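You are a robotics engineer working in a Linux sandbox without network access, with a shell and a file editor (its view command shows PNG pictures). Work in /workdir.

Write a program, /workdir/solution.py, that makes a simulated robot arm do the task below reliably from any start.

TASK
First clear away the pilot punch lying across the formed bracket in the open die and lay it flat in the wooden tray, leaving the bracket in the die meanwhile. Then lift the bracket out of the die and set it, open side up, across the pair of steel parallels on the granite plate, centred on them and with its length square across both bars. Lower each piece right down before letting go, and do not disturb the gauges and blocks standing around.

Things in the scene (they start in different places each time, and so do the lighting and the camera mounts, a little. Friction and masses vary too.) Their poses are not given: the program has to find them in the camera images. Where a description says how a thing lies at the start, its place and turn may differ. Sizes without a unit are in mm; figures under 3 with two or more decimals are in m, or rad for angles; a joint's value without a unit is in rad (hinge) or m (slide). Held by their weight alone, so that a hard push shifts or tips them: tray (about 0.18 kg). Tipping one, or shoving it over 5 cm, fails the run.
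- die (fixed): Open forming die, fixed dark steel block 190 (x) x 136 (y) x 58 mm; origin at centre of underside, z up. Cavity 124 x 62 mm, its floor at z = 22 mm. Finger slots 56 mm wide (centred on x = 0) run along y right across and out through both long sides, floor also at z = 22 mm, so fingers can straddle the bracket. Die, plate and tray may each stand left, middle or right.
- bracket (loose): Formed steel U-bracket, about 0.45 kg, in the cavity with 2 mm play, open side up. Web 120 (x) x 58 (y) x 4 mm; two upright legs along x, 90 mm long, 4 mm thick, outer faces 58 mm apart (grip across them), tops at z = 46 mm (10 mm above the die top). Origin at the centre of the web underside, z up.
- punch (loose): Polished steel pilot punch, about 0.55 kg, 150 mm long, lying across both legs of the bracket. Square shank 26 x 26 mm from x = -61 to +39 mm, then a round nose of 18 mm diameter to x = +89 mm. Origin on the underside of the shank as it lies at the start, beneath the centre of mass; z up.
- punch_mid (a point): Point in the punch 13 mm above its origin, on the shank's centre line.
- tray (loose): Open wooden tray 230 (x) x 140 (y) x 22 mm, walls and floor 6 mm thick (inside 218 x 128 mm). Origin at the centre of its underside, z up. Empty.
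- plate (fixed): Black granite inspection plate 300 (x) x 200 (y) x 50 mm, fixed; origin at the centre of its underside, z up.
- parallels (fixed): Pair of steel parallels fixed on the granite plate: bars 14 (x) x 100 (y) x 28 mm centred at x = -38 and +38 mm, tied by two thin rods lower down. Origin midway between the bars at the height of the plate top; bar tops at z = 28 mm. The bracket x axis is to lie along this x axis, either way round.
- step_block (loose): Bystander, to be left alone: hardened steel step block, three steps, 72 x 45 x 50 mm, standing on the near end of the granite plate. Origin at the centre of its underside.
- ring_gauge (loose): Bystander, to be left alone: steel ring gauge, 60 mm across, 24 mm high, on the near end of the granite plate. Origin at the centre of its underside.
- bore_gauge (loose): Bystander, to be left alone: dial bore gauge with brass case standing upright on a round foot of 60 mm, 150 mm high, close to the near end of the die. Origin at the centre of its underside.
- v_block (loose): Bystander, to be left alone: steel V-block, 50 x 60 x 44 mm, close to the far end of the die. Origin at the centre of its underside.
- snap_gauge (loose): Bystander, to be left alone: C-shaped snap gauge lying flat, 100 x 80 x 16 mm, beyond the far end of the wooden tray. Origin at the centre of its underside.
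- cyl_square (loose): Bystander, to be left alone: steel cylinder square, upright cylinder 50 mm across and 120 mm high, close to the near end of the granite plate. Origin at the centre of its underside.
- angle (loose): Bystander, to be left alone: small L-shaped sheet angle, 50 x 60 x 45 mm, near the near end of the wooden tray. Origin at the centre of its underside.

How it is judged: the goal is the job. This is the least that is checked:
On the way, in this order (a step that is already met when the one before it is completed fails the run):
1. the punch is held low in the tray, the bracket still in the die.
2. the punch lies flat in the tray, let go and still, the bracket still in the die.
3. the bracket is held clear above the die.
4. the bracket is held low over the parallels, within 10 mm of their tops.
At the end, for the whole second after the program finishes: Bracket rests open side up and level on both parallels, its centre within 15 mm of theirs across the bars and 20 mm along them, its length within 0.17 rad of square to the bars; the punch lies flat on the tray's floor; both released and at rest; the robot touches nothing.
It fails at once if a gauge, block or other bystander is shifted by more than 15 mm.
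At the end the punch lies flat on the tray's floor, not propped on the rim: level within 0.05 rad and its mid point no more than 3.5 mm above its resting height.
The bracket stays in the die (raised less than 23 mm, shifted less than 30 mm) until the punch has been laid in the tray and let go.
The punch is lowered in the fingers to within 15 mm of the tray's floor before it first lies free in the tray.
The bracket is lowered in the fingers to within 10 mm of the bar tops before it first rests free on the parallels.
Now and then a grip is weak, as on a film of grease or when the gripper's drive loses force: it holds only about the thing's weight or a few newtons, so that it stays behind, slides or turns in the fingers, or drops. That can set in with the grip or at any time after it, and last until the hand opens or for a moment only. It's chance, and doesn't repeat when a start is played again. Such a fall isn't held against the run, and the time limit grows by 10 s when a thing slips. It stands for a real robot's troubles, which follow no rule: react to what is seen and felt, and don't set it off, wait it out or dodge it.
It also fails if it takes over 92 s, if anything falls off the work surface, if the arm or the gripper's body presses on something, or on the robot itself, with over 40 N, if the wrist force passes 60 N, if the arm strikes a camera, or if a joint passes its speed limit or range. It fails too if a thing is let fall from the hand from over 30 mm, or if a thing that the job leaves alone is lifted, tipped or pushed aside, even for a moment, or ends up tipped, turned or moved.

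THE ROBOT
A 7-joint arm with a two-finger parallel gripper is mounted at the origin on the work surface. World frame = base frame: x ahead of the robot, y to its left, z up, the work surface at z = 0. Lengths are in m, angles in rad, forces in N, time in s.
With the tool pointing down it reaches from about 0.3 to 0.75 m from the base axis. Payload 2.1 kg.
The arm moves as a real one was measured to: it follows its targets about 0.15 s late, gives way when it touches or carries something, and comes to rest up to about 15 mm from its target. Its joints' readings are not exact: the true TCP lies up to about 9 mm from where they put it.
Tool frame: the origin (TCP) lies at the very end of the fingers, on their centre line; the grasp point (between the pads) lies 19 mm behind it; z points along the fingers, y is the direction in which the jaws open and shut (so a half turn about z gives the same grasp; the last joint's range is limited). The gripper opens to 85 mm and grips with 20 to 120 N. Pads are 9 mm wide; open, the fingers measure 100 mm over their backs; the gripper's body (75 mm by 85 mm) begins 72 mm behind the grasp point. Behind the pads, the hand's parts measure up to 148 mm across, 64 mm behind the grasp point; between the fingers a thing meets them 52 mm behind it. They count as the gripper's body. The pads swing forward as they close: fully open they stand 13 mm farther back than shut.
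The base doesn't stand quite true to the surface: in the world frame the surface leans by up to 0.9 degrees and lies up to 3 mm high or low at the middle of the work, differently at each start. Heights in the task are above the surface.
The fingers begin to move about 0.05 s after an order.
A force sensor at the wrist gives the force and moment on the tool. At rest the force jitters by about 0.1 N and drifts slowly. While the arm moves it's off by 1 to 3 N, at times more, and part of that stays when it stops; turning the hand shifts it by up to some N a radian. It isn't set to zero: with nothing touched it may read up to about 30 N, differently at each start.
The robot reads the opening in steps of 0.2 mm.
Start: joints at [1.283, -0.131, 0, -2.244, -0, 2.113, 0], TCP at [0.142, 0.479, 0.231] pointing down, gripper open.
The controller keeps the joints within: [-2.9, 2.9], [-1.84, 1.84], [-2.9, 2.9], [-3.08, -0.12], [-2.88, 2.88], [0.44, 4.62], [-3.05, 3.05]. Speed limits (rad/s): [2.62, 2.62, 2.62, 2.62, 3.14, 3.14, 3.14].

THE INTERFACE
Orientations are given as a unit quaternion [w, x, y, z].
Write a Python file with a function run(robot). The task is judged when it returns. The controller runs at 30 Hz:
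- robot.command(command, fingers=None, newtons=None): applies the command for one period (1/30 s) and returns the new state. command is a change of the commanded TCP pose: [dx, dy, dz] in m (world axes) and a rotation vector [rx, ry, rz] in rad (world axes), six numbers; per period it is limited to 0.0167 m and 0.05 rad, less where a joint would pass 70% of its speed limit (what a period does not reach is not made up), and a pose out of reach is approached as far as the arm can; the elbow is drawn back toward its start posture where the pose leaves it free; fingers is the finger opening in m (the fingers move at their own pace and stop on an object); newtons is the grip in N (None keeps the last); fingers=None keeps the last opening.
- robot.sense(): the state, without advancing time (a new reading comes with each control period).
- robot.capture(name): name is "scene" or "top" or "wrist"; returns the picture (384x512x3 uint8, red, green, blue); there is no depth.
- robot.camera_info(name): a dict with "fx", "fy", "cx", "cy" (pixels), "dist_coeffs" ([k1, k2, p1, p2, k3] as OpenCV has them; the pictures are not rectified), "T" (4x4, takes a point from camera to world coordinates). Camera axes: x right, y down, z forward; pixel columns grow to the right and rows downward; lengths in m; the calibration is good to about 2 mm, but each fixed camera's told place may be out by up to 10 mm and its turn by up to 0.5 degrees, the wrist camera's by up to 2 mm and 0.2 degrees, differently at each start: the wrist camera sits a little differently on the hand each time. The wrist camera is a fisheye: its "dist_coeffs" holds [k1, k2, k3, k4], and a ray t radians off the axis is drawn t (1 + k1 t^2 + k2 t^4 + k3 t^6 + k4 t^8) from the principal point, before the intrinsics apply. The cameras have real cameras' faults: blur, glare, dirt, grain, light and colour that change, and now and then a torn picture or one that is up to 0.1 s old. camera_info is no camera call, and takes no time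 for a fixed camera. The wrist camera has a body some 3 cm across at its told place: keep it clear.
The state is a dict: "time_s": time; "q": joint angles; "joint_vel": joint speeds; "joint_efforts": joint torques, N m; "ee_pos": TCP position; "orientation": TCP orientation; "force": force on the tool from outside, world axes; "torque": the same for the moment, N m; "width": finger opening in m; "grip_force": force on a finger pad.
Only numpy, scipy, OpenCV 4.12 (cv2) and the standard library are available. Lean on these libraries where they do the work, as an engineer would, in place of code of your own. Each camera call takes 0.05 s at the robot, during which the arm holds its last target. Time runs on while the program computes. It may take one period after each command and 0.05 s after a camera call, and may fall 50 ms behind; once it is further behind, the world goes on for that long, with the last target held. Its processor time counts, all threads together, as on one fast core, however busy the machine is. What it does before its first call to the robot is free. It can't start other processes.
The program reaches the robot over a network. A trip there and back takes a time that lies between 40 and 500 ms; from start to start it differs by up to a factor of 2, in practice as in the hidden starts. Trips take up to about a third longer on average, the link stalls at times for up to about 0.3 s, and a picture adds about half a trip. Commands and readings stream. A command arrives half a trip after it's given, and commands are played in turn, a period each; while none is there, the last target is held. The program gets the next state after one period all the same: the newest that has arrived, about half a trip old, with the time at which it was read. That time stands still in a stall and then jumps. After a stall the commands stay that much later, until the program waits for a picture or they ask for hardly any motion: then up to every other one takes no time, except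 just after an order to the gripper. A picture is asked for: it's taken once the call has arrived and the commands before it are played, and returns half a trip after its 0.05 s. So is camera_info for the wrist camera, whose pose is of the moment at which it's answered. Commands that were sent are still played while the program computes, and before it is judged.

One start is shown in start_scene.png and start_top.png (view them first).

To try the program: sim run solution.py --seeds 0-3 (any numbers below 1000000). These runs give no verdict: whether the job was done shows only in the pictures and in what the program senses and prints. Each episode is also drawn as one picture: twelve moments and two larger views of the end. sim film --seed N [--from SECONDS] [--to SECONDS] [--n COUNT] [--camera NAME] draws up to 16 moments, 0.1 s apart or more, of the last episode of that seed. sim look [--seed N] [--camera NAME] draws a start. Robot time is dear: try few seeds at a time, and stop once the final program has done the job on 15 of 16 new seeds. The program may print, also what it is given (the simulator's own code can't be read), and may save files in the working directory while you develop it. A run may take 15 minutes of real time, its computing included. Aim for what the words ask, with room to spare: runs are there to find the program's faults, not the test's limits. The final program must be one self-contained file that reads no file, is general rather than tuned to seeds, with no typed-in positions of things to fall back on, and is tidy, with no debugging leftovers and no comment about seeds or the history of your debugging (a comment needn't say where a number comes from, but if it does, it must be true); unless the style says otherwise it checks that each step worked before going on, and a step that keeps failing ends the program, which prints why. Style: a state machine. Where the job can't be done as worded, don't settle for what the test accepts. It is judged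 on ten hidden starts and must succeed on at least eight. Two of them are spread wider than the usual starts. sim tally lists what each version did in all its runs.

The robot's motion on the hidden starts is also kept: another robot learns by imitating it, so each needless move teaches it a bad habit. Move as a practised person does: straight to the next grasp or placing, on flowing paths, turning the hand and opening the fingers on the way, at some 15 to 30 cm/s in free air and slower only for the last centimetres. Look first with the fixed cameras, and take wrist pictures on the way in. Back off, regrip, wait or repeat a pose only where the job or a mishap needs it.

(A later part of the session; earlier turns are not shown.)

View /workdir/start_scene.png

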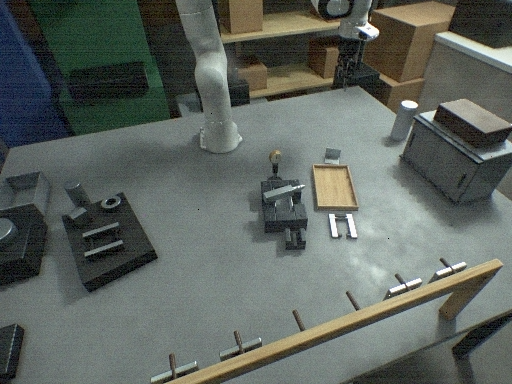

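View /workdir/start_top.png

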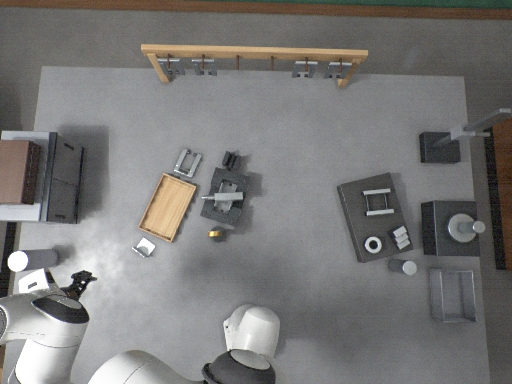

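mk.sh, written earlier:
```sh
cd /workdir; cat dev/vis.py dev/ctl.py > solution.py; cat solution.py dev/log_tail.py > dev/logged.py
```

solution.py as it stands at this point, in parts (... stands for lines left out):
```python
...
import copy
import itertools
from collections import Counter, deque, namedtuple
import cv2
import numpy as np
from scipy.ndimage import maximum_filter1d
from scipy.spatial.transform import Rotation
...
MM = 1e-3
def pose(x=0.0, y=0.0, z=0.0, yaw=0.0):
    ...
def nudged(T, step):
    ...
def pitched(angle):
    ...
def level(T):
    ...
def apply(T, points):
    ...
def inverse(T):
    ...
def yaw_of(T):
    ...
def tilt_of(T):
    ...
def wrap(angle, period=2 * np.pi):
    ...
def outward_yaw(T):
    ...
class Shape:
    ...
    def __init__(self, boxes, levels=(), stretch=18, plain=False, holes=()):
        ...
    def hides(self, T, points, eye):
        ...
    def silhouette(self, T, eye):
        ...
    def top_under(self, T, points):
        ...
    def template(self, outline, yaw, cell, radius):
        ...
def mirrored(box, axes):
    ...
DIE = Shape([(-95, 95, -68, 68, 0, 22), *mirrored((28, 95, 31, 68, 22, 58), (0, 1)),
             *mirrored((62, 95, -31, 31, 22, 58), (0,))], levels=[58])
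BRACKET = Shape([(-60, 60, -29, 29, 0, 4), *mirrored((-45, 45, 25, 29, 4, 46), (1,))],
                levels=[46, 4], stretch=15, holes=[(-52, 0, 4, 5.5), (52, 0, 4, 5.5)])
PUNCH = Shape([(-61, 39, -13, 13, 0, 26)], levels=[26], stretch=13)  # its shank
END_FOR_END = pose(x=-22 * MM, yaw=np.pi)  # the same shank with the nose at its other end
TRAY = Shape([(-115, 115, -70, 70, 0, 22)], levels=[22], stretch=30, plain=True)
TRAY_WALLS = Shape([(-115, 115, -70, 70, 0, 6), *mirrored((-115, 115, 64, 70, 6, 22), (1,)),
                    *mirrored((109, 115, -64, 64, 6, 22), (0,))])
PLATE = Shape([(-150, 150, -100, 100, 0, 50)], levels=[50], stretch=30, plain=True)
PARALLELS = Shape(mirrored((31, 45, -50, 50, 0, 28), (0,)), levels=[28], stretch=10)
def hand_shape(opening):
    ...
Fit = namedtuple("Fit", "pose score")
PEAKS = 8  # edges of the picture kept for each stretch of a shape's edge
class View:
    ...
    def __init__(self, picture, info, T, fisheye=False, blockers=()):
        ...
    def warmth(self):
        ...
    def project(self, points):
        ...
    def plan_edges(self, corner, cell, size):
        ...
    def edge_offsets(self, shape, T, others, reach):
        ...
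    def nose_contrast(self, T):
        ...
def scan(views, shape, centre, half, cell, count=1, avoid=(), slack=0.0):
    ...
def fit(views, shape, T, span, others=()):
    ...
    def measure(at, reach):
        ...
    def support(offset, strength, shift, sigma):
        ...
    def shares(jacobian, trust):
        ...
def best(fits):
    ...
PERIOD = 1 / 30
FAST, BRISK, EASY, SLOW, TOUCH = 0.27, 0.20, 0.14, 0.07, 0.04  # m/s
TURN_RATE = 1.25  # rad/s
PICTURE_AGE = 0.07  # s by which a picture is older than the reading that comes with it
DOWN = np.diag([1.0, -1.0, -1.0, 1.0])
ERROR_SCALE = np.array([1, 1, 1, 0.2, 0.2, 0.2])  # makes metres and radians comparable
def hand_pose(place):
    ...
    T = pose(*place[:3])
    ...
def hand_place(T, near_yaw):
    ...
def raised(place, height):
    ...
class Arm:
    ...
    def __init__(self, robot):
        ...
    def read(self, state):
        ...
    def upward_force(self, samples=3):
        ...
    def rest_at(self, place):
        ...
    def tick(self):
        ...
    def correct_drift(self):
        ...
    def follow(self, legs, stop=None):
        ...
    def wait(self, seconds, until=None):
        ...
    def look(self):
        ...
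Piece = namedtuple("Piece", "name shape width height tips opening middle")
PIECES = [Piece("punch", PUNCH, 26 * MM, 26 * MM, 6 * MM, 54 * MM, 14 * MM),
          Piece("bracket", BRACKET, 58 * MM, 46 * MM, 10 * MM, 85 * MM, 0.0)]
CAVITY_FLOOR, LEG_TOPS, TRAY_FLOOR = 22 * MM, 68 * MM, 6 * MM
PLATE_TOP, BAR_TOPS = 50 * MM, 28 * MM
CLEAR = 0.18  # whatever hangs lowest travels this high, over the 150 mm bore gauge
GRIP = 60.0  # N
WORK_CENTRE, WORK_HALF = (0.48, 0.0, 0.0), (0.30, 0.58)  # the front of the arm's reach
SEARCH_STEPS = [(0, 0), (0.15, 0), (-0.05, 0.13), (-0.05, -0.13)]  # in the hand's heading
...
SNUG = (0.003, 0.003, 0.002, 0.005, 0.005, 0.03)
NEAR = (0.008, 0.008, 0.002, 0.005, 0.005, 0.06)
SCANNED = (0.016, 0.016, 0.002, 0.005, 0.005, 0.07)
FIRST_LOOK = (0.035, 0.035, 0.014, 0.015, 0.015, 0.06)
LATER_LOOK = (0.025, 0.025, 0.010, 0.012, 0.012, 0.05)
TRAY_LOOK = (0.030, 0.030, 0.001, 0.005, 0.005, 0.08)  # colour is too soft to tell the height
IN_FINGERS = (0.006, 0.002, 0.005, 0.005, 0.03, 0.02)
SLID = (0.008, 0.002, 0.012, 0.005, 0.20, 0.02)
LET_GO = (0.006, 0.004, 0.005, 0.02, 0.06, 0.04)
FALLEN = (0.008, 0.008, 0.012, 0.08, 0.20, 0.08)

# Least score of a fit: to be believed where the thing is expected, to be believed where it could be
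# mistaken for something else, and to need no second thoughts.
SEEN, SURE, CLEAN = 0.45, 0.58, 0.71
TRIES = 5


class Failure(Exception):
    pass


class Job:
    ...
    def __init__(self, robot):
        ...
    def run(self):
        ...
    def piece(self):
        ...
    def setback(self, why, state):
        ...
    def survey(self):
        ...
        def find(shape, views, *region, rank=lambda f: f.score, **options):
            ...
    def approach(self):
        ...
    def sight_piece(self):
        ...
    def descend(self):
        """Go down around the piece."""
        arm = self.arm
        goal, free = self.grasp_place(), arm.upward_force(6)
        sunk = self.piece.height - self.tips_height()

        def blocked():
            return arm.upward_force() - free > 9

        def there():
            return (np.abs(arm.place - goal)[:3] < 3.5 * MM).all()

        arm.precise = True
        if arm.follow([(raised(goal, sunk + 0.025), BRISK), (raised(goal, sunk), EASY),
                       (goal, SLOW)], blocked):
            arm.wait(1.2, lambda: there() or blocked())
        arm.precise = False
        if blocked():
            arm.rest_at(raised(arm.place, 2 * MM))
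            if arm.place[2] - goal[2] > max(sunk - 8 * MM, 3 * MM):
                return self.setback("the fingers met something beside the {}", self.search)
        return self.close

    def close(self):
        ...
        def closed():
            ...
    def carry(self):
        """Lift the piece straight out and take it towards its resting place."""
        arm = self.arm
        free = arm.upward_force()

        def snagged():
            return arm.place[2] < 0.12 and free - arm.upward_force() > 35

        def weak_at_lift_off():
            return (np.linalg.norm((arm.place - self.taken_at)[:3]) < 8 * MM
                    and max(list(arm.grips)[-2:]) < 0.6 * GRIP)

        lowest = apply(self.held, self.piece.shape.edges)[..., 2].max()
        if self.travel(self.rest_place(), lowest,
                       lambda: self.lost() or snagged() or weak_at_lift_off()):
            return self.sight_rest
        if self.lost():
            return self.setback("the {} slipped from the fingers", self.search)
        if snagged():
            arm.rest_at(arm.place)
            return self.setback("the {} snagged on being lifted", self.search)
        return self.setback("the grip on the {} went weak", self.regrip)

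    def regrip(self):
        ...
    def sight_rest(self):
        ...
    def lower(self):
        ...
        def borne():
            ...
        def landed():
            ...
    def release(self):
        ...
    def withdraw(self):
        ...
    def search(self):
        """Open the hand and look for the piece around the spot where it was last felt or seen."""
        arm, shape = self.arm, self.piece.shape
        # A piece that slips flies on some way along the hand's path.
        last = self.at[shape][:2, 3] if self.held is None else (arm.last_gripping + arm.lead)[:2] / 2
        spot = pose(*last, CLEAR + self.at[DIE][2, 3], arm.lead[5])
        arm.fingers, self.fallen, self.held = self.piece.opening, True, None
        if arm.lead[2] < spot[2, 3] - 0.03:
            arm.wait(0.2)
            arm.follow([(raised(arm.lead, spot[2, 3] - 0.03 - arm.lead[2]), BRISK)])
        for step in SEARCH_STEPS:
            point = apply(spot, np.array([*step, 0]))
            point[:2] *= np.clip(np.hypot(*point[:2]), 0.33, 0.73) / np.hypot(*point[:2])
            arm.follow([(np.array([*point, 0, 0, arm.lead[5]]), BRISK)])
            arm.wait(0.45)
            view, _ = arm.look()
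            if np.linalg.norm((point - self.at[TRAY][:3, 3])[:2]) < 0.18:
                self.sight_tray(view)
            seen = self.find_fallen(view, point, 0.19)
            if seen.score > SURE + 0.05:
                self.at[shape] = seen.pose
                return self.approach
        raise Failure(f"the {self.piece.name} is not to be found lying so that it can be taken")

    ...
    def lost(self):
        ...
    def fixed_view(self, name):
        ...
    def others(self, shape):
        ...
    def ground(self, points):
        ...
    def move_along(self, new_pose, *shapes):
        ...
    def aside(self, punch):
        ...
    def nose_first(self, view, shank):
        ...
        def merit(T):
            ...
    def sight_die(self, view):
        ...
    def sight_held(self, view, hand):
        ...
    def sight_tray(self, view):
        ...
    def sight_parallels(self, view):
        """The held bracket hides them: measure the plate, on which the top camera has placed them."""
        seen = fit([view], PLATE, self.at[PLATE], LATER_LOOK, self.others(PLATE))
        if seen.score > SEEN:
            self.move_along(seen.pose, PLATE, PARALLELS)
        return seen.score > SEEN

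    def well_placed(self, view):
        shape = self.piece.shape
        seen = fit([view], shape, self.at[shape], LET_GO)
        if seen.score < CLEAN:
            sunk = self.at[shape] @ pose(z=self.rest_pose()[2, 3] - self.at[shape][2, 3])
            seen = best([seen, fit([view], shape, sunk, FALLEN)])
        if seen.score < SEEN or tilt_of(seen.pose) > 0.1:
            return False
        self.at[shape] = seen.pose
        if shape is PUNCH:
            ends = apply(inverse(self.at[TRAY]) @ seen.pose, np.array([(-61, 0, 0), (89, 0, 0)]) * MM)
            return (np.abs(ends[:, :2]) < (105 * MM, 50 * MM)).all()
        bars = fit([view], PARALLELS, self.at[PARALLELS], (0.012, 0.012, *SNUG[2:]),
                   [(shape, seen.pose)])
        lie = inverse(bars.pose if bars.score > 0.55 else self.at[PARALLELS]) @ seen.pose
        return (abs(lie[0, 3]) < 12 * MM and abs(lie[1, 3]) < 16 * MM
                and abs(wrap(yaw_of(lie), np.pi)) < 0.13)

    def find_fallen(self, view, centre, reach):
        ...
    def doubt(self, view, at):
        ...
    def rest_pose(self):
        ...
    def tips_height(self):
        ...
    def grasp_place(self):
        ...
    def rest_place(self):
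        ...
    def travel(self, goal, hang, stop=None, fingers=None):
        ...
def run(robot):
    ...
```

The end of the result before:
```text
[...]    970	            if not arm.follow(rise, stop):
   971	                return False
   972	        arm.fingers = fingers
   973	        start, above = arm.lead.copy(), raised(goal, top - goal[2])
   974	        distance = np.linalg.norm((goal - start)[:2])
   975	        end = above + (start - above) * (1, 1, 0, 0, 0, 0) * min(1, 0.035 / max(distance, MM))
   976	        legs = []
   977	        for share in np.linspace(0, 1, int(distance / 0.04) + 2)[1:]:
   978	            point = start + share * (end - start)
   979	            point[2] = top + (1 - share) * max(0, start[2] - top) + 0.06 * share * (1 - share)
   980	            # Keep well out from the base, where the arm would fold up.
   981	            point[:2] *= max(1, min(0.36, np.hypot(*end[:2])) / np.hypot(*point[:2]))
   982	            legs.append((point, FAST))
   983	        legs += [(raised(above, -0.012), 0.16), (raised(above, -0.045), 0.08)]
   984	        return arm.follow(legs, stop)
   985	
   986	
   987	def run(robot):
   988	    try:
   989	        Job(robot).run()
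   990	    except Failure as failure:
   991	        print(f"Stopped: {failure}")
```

```bash
cd /workdir && python3 - <<'E'
p='dev/ctl.py'; s=open(p).read()
def r(a,b):
    global s
    assert s.count(a)==1,a
    s=s.replace(a,b)
r("""        last = self.at[shape][:2, 3] if self.held is None else (arm.last_gripping + arm.lead)[:2] / 2
        spot = pose(*last, CLEAR""","""        last = self.at[shape][:, 3] if self.held is None else (arm.last_gripping + arm.lead) / 2
        spot = pose(*last[:2], CLEAR""")
r('"""The held bracket hides them: measure the plate, on which the top camera has placed them."""','"""The held bracket hides them: measure the plate, on which the top camera placed them."""')
r("""            ends = apply(inverse(self.at[TRAY]) @ seen.pose, np.array([(-61, 0, 0), (89, 0, 0)]) * MM)
            return (np.abs(ends[:, :2]) < (105 * MM, 50 * MM)).all()""","""            ends = apply(inverse(self.at[TRAY]) @ seen.pose, np.outer((-61, 89), (MM, 0, 0)))
            return (np.abs(ends[:, :2]) < (105 * MM, 50 * MM)).all()""")
r("""        arm = self.arm
        arm.rest_at(self.taken_at)
        arm.wait(1.0, lambda: self.taken_at[2] + 4 * MM > arm.place[2])
        arm.fingers = self.piece.opening
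        arm.wait(1.0, lambda: arm.state["width"] > self.piece.width + 8 * MM)
        arm.wait(1.0, lambda: self.taken_at[2] + 4 * MM > arm.place[2])
""","""        arm = self.arm

        def down():
            return arm.place[2] < self.taken_at[2] + 4 * MM

        arm.rest_at(self.taken_at)
        arm.wait(1.0, down)
        arm.fingers = self.piece.opening
        arm.wait(2.0, lambda: arm.state["width"] > self.piece.width + 8 * MM and down())
""")
r("""# Least score of a fit: to be believed where the thing is expected, to be believed where it could be
# mistaken for something else, and to need no second thoughts.
SEEN, SURE, CLEAN = 0.45, 0.58, 0.71
""","""# Least score of a fit: to be believed where the thing is expected, where it could be mistaken for
# something else, and as the best of a wide search; and to need no second thoughts.
SEEN, SURE, FOUND, CLEAN = 0.45, 0.58, 0.63, 0.71
""")
r("seen.score > SURE + 0.05","seen.score > FOUND")
open(p,'w').write(s)
E
sh dev/mk.sh; awk 'length>100' solution.py; python3 -m pyflakes solution.py 2>&1 | head; sim run solution.py --seeds 100-103
```

```text
seed 100: ran (21.27 s, 0.62 s of it while the program computed)
  peaks (forces smoothed over 0.04 s; joint_speed as a share of its limit): {'wrist_N': 11.75, 'joint_speed': 0.33}
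  printed:
    Done: the punch is in the tray and the bracket on the parallels.
seed 101: ran (22.17 s, 0.56 s of it while the program computed)
  peaks (forces smoothed over 0.04 s; joint_speed as a share of its limit): {'wrist_N': 12.58, 'joint_speed': 0.32}
  printed:
    Done: the punch is in the tray and the bracket on the parallels.
seed 102: ran (21.27 s, 0.51 s of it while the program computed)
  peaks (forces smoothed over 0.04 s; joint_speed as a share of its limit): {'wrist_N': 12.33, 'joint_speed': 0.48}
  printed:
    Done: the punch is in the tray and the bracket on the parallels.
seed 103: ran (20.66 s, 0.55 s of it while the program computed)
  peaks (forces smoothed over 0.04 s; joint_speed as a share of its limit): {'wrist_N': 11.61, 'joint_speed': 0.24}
  printed:
    Done: the punch is in the tray and the bracket on the parallels.
seed 100 drawn, picture: /workdir/pics/film_54_100.png
seed 101 drawn, picture: /workdir/pics/film_54_101.png
seed 102 drawn, picture: /workdir/pics/film_54_102.png
seed 103 drawn, picture: /workdir/pics/film_54_103.png
4 run
```

View /workdir/pics/film_54_100.png

View /workdir/pics/film_54_101.png

View /workdir/pics/film_54_102.png

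View /workdir/pics/film_54_103.png

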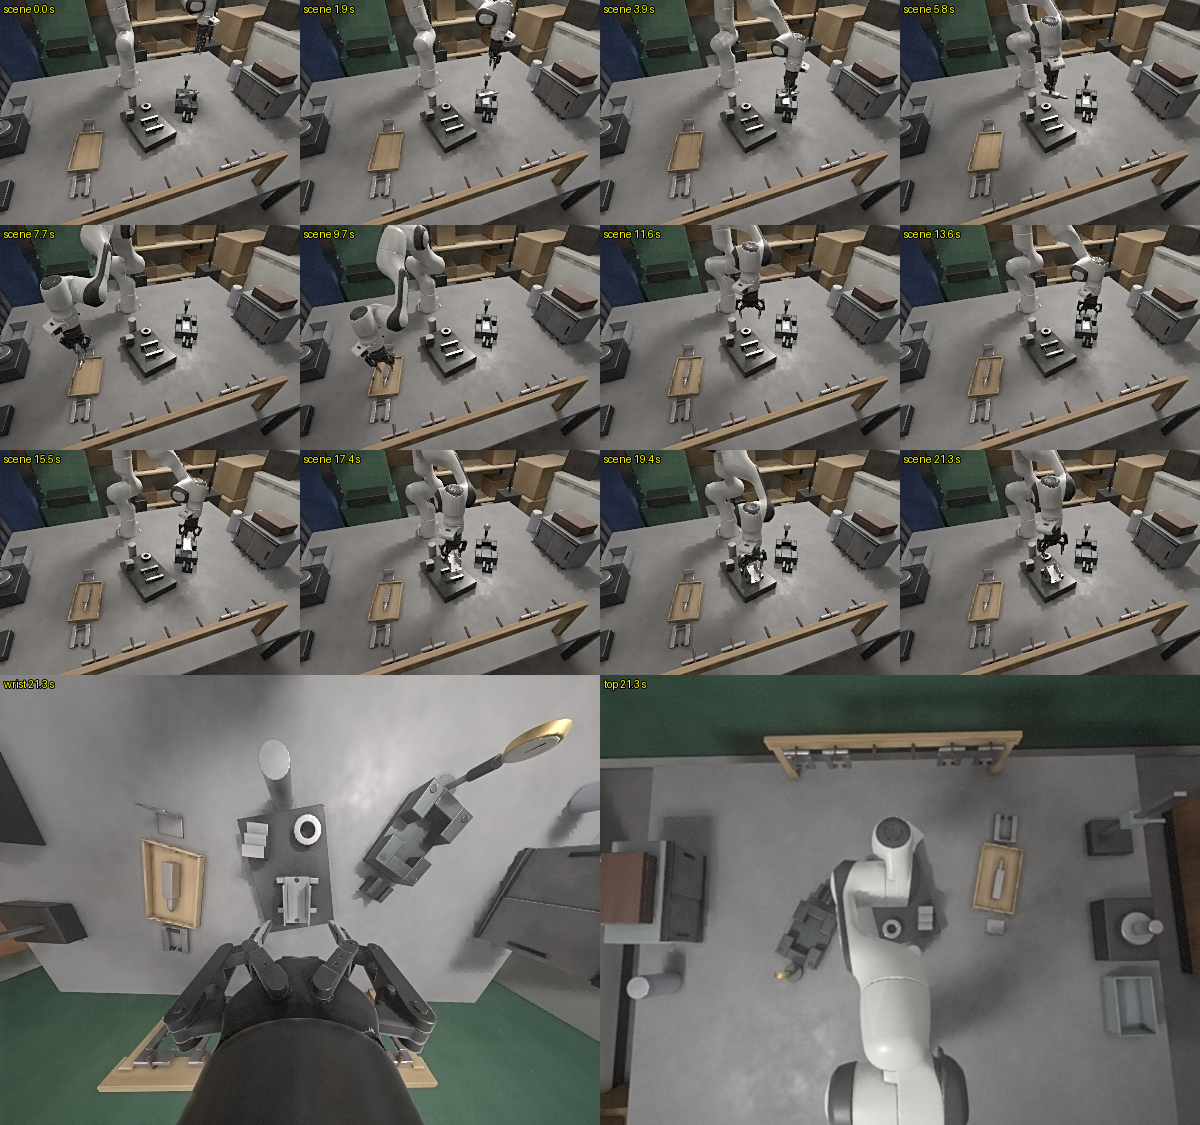

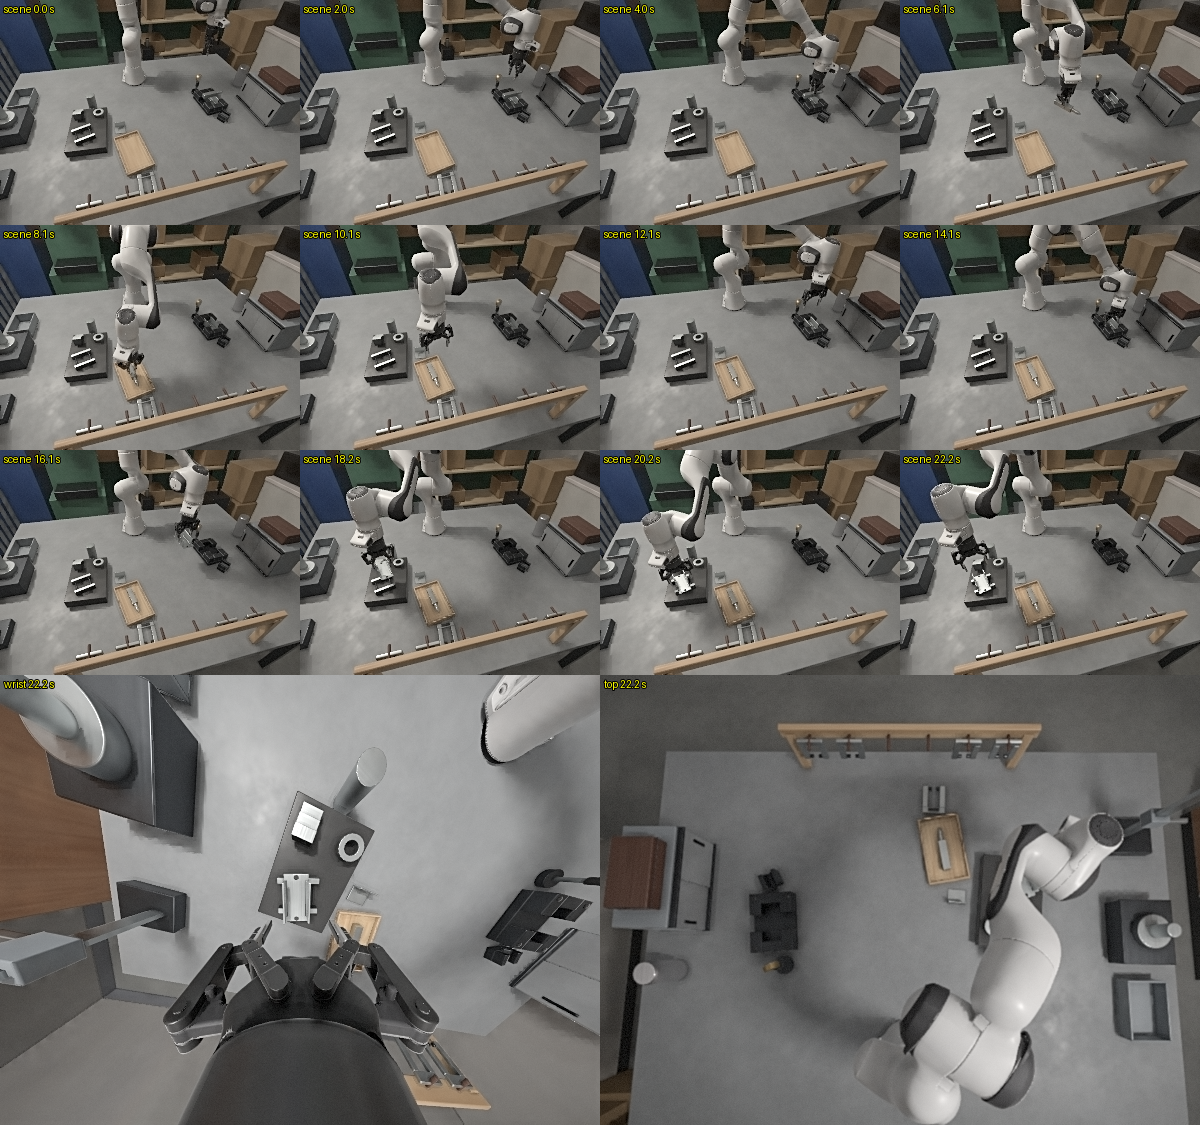

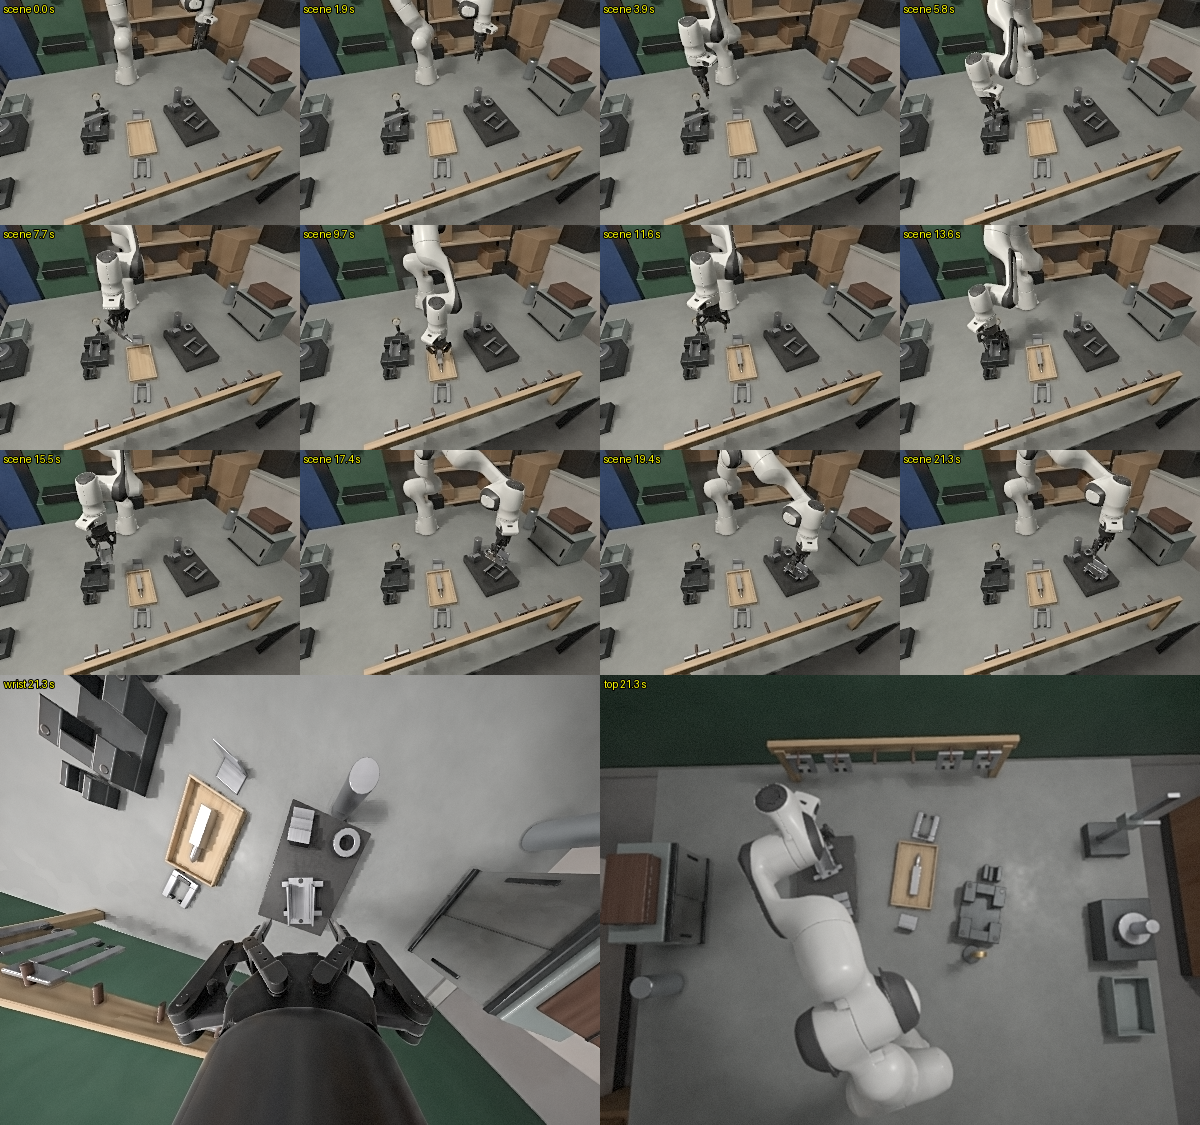

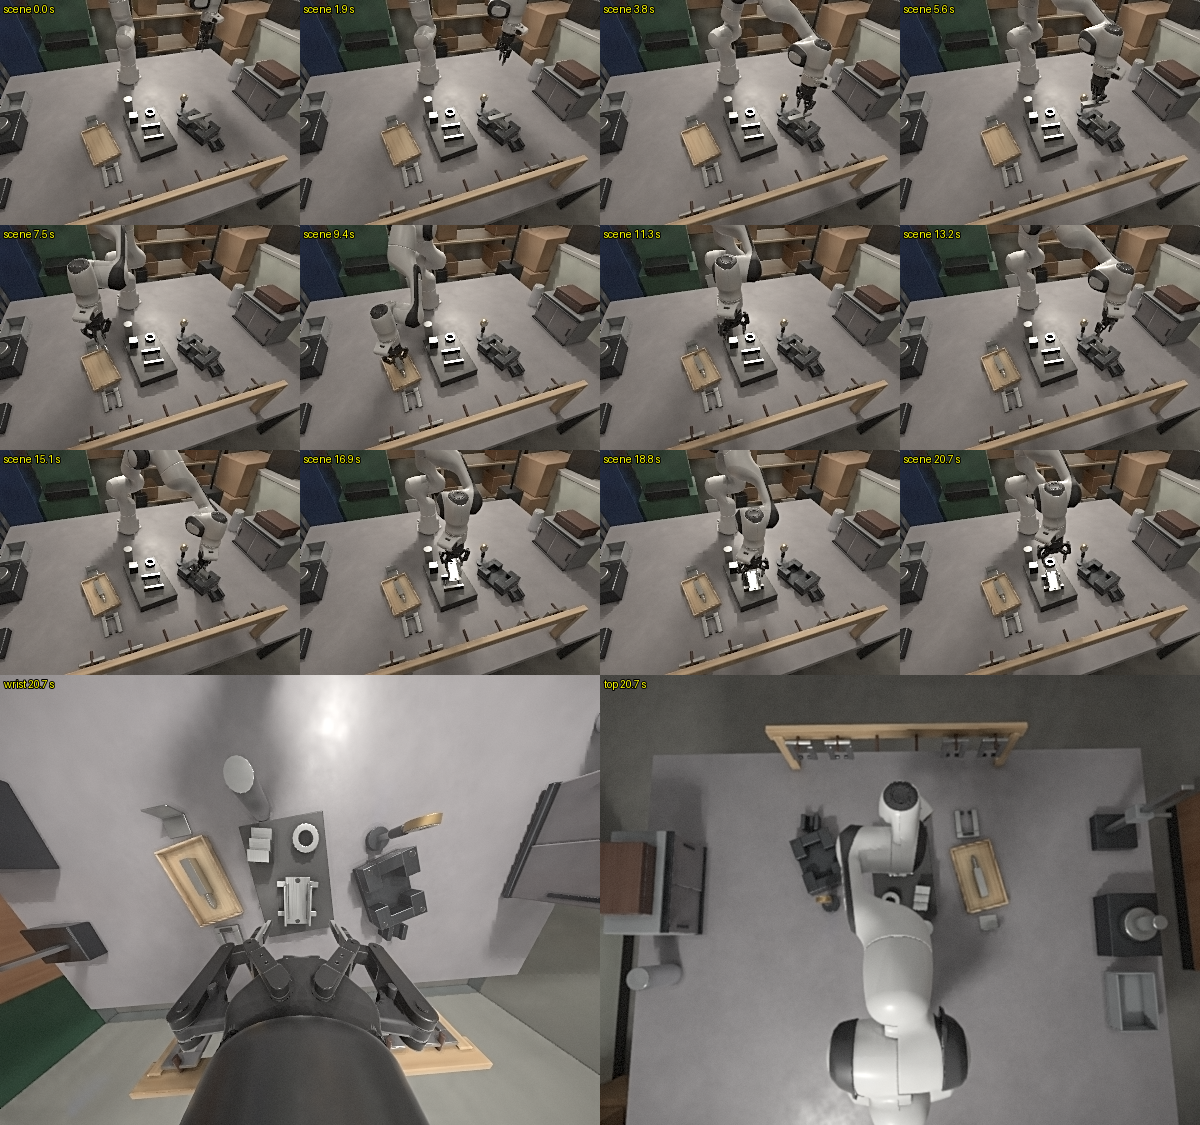

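```bash
cd /workdir && sim run solution.py --seeds 104-109
```

```text
seed 104: ran (19.61 s, 0.51 s of it while the program computed)
  peaks (forces smoothed over 0.04 s; joint_speed as a share of its limit): {'wrist_N': 10.72, 'joint_speed': 0.25}
  printed:
    Done: the punch is in the tray and the bracket on the parallels.
seed 105: ran (22.62 s, 0.57 s of it while the program computed)
  peaks (forces smoothed over 0.04 s; joint_speed as a share of its limit): {'wrist_N': 11.37, 'joint_speed': 0.44}
  printed:
    Done: the punch is in the tray and the bracket on the parallels.
seed 106: ran (23.18 s, 0.47 s of it while the program computed)
  peaks (forces smoothed over 0.04 s; joint_speed as a share of its limit): {'wrist_N': 14.02, 'joint_speed': 0.24}
  printed:
    Done: the punch is in the tray and the bracket on the parallels.
seed 107: ran (22.73 s, 0.53 s of it while the program computed)
  peaks (forces smoothed over 0.04 s; joint_speed as a share of its limit): {'wrist_N': 9.23, 'joint_speed': 0.26}
  printed:
    Done: the punch is in the tray and the bracket on the parallels.
seed 108: ran (20.72 s, 0.5 s of it while the program computed)
  peaks (forces smoothed over 0.04 s; joint_speed as a share of its limit): {'wrist_N': 11.25, 'joint_speed': 0.25}
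  printed:
    4.2 s, the grip on the punch went weak
    Done: the punch is in the tray and the bracket on the parallels.
seed 109: ran (22.55 s, 0.52 s of it while the program computed)
  peaks (forces smoothed over 0.04 s; joint_speed as a share of its limit): {'wrist_N': 10.91, 'joint_speed': 0.3}
  printed:
    Done: the punch is in the tray and the bracket on the parallels.
seed 104 drawn, picture: /workdir/pics/film_60_104.png
seed 105 drawn, picture: /workdir/pics/film_60_105.png
seed 106 drawn, picture: /workdir/pics/film_60_106.png
seed 107 drawn, picture: /workdir/pics/film_60_107.png
seed 108 drawn, picture: /workdir/pics/film_60_108.png
seed 109 drawn, picture: /workdir/pics/film_60_109.png
6 run
```

View /workdir/pics/film_60_104.png

View /workdir/pics/film_60_105.png

View /workdir/pics/film_60_106.png

View /workdir/pics/film_60_107.png

View /workdir/pics/film_60_108.png

View /workdir/pics/film_60_109.png

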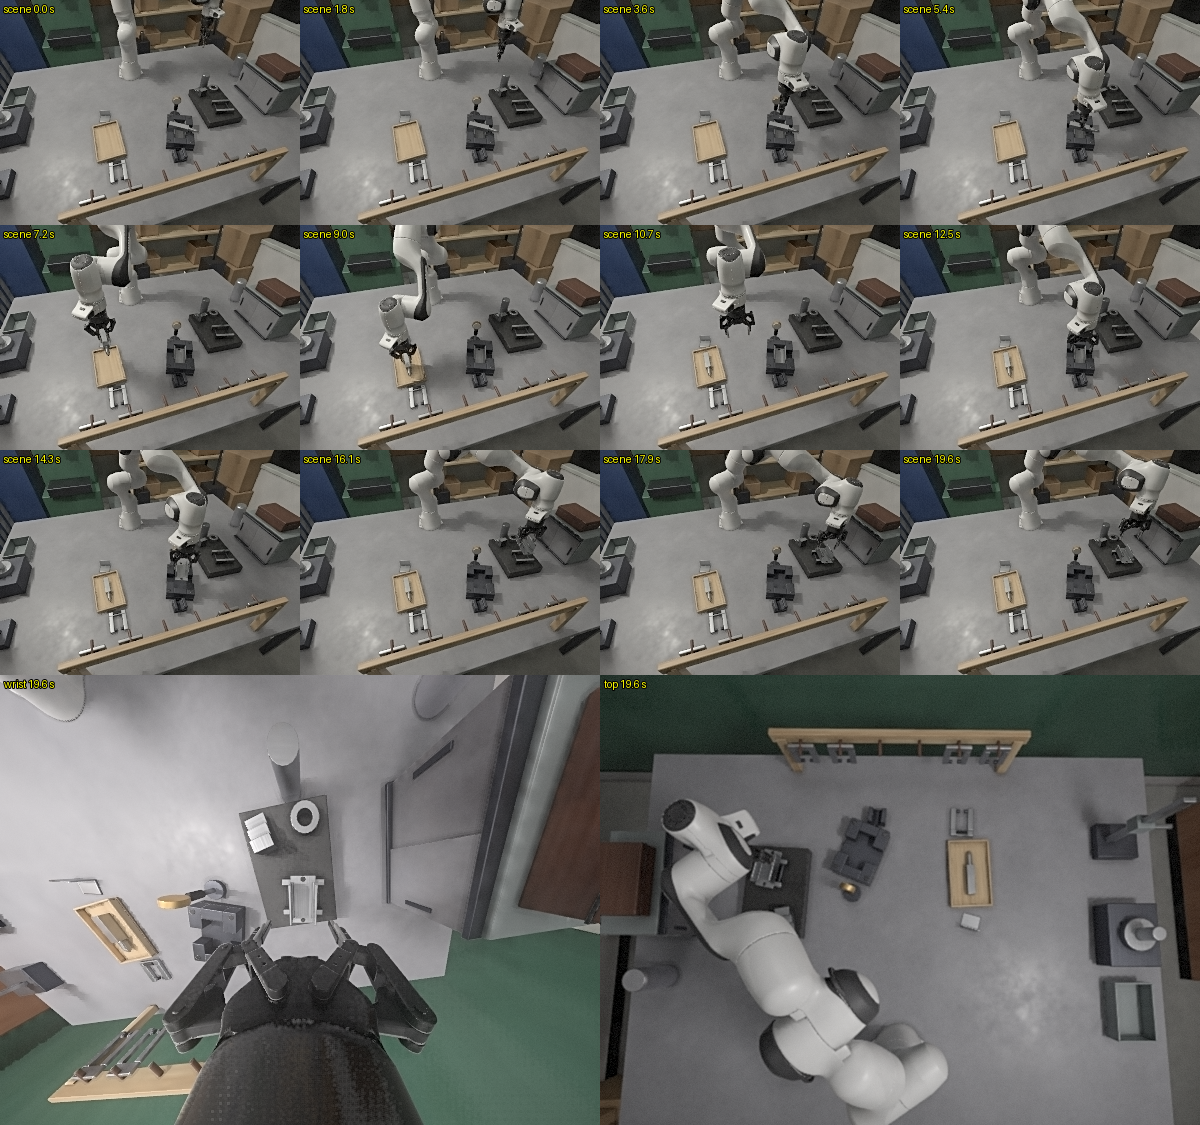

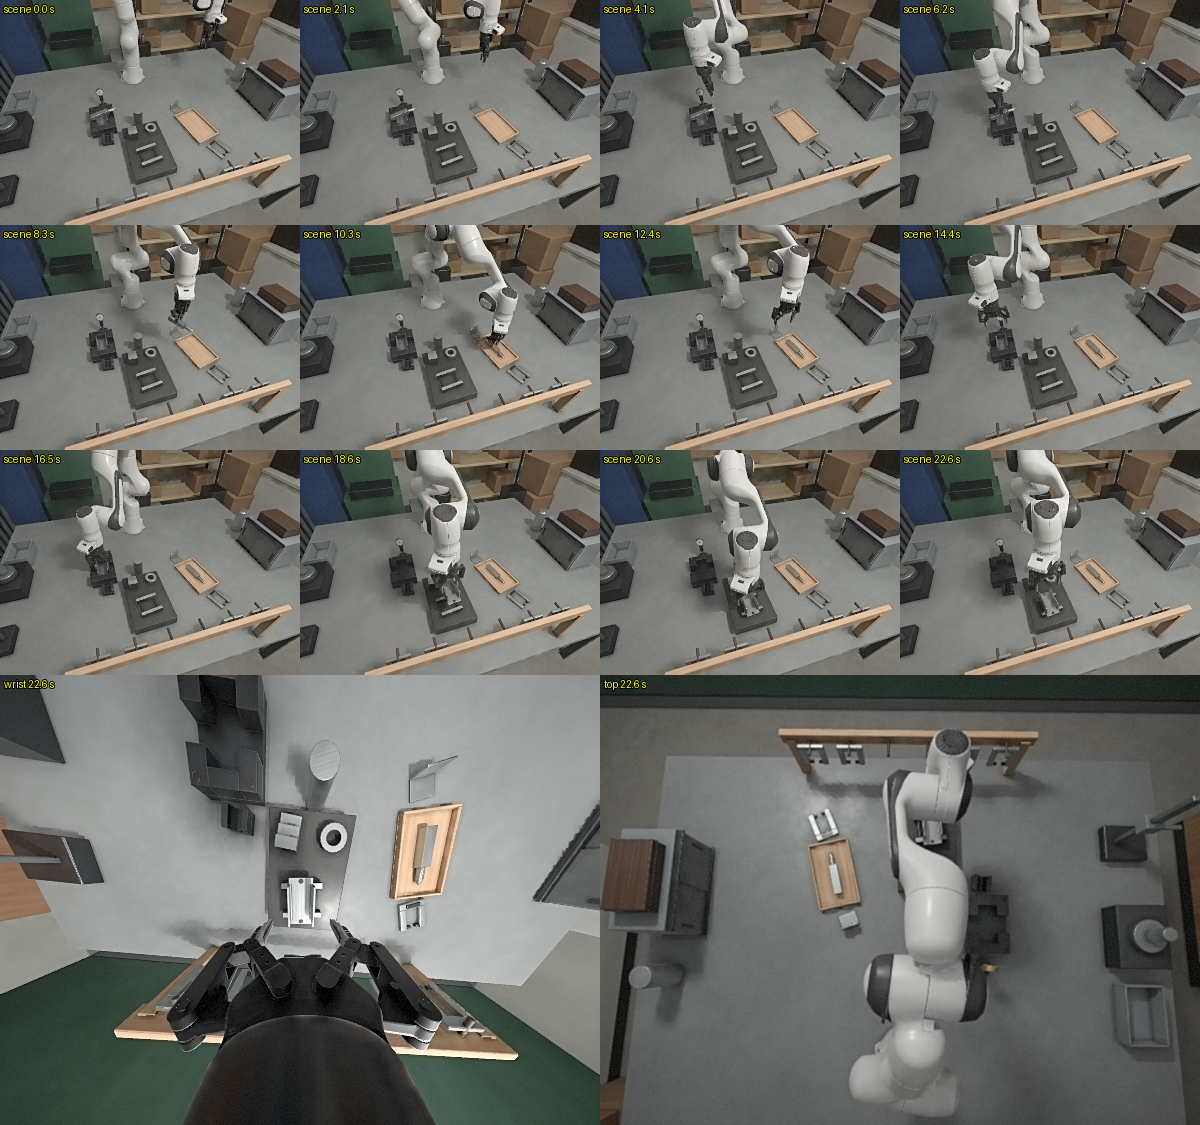

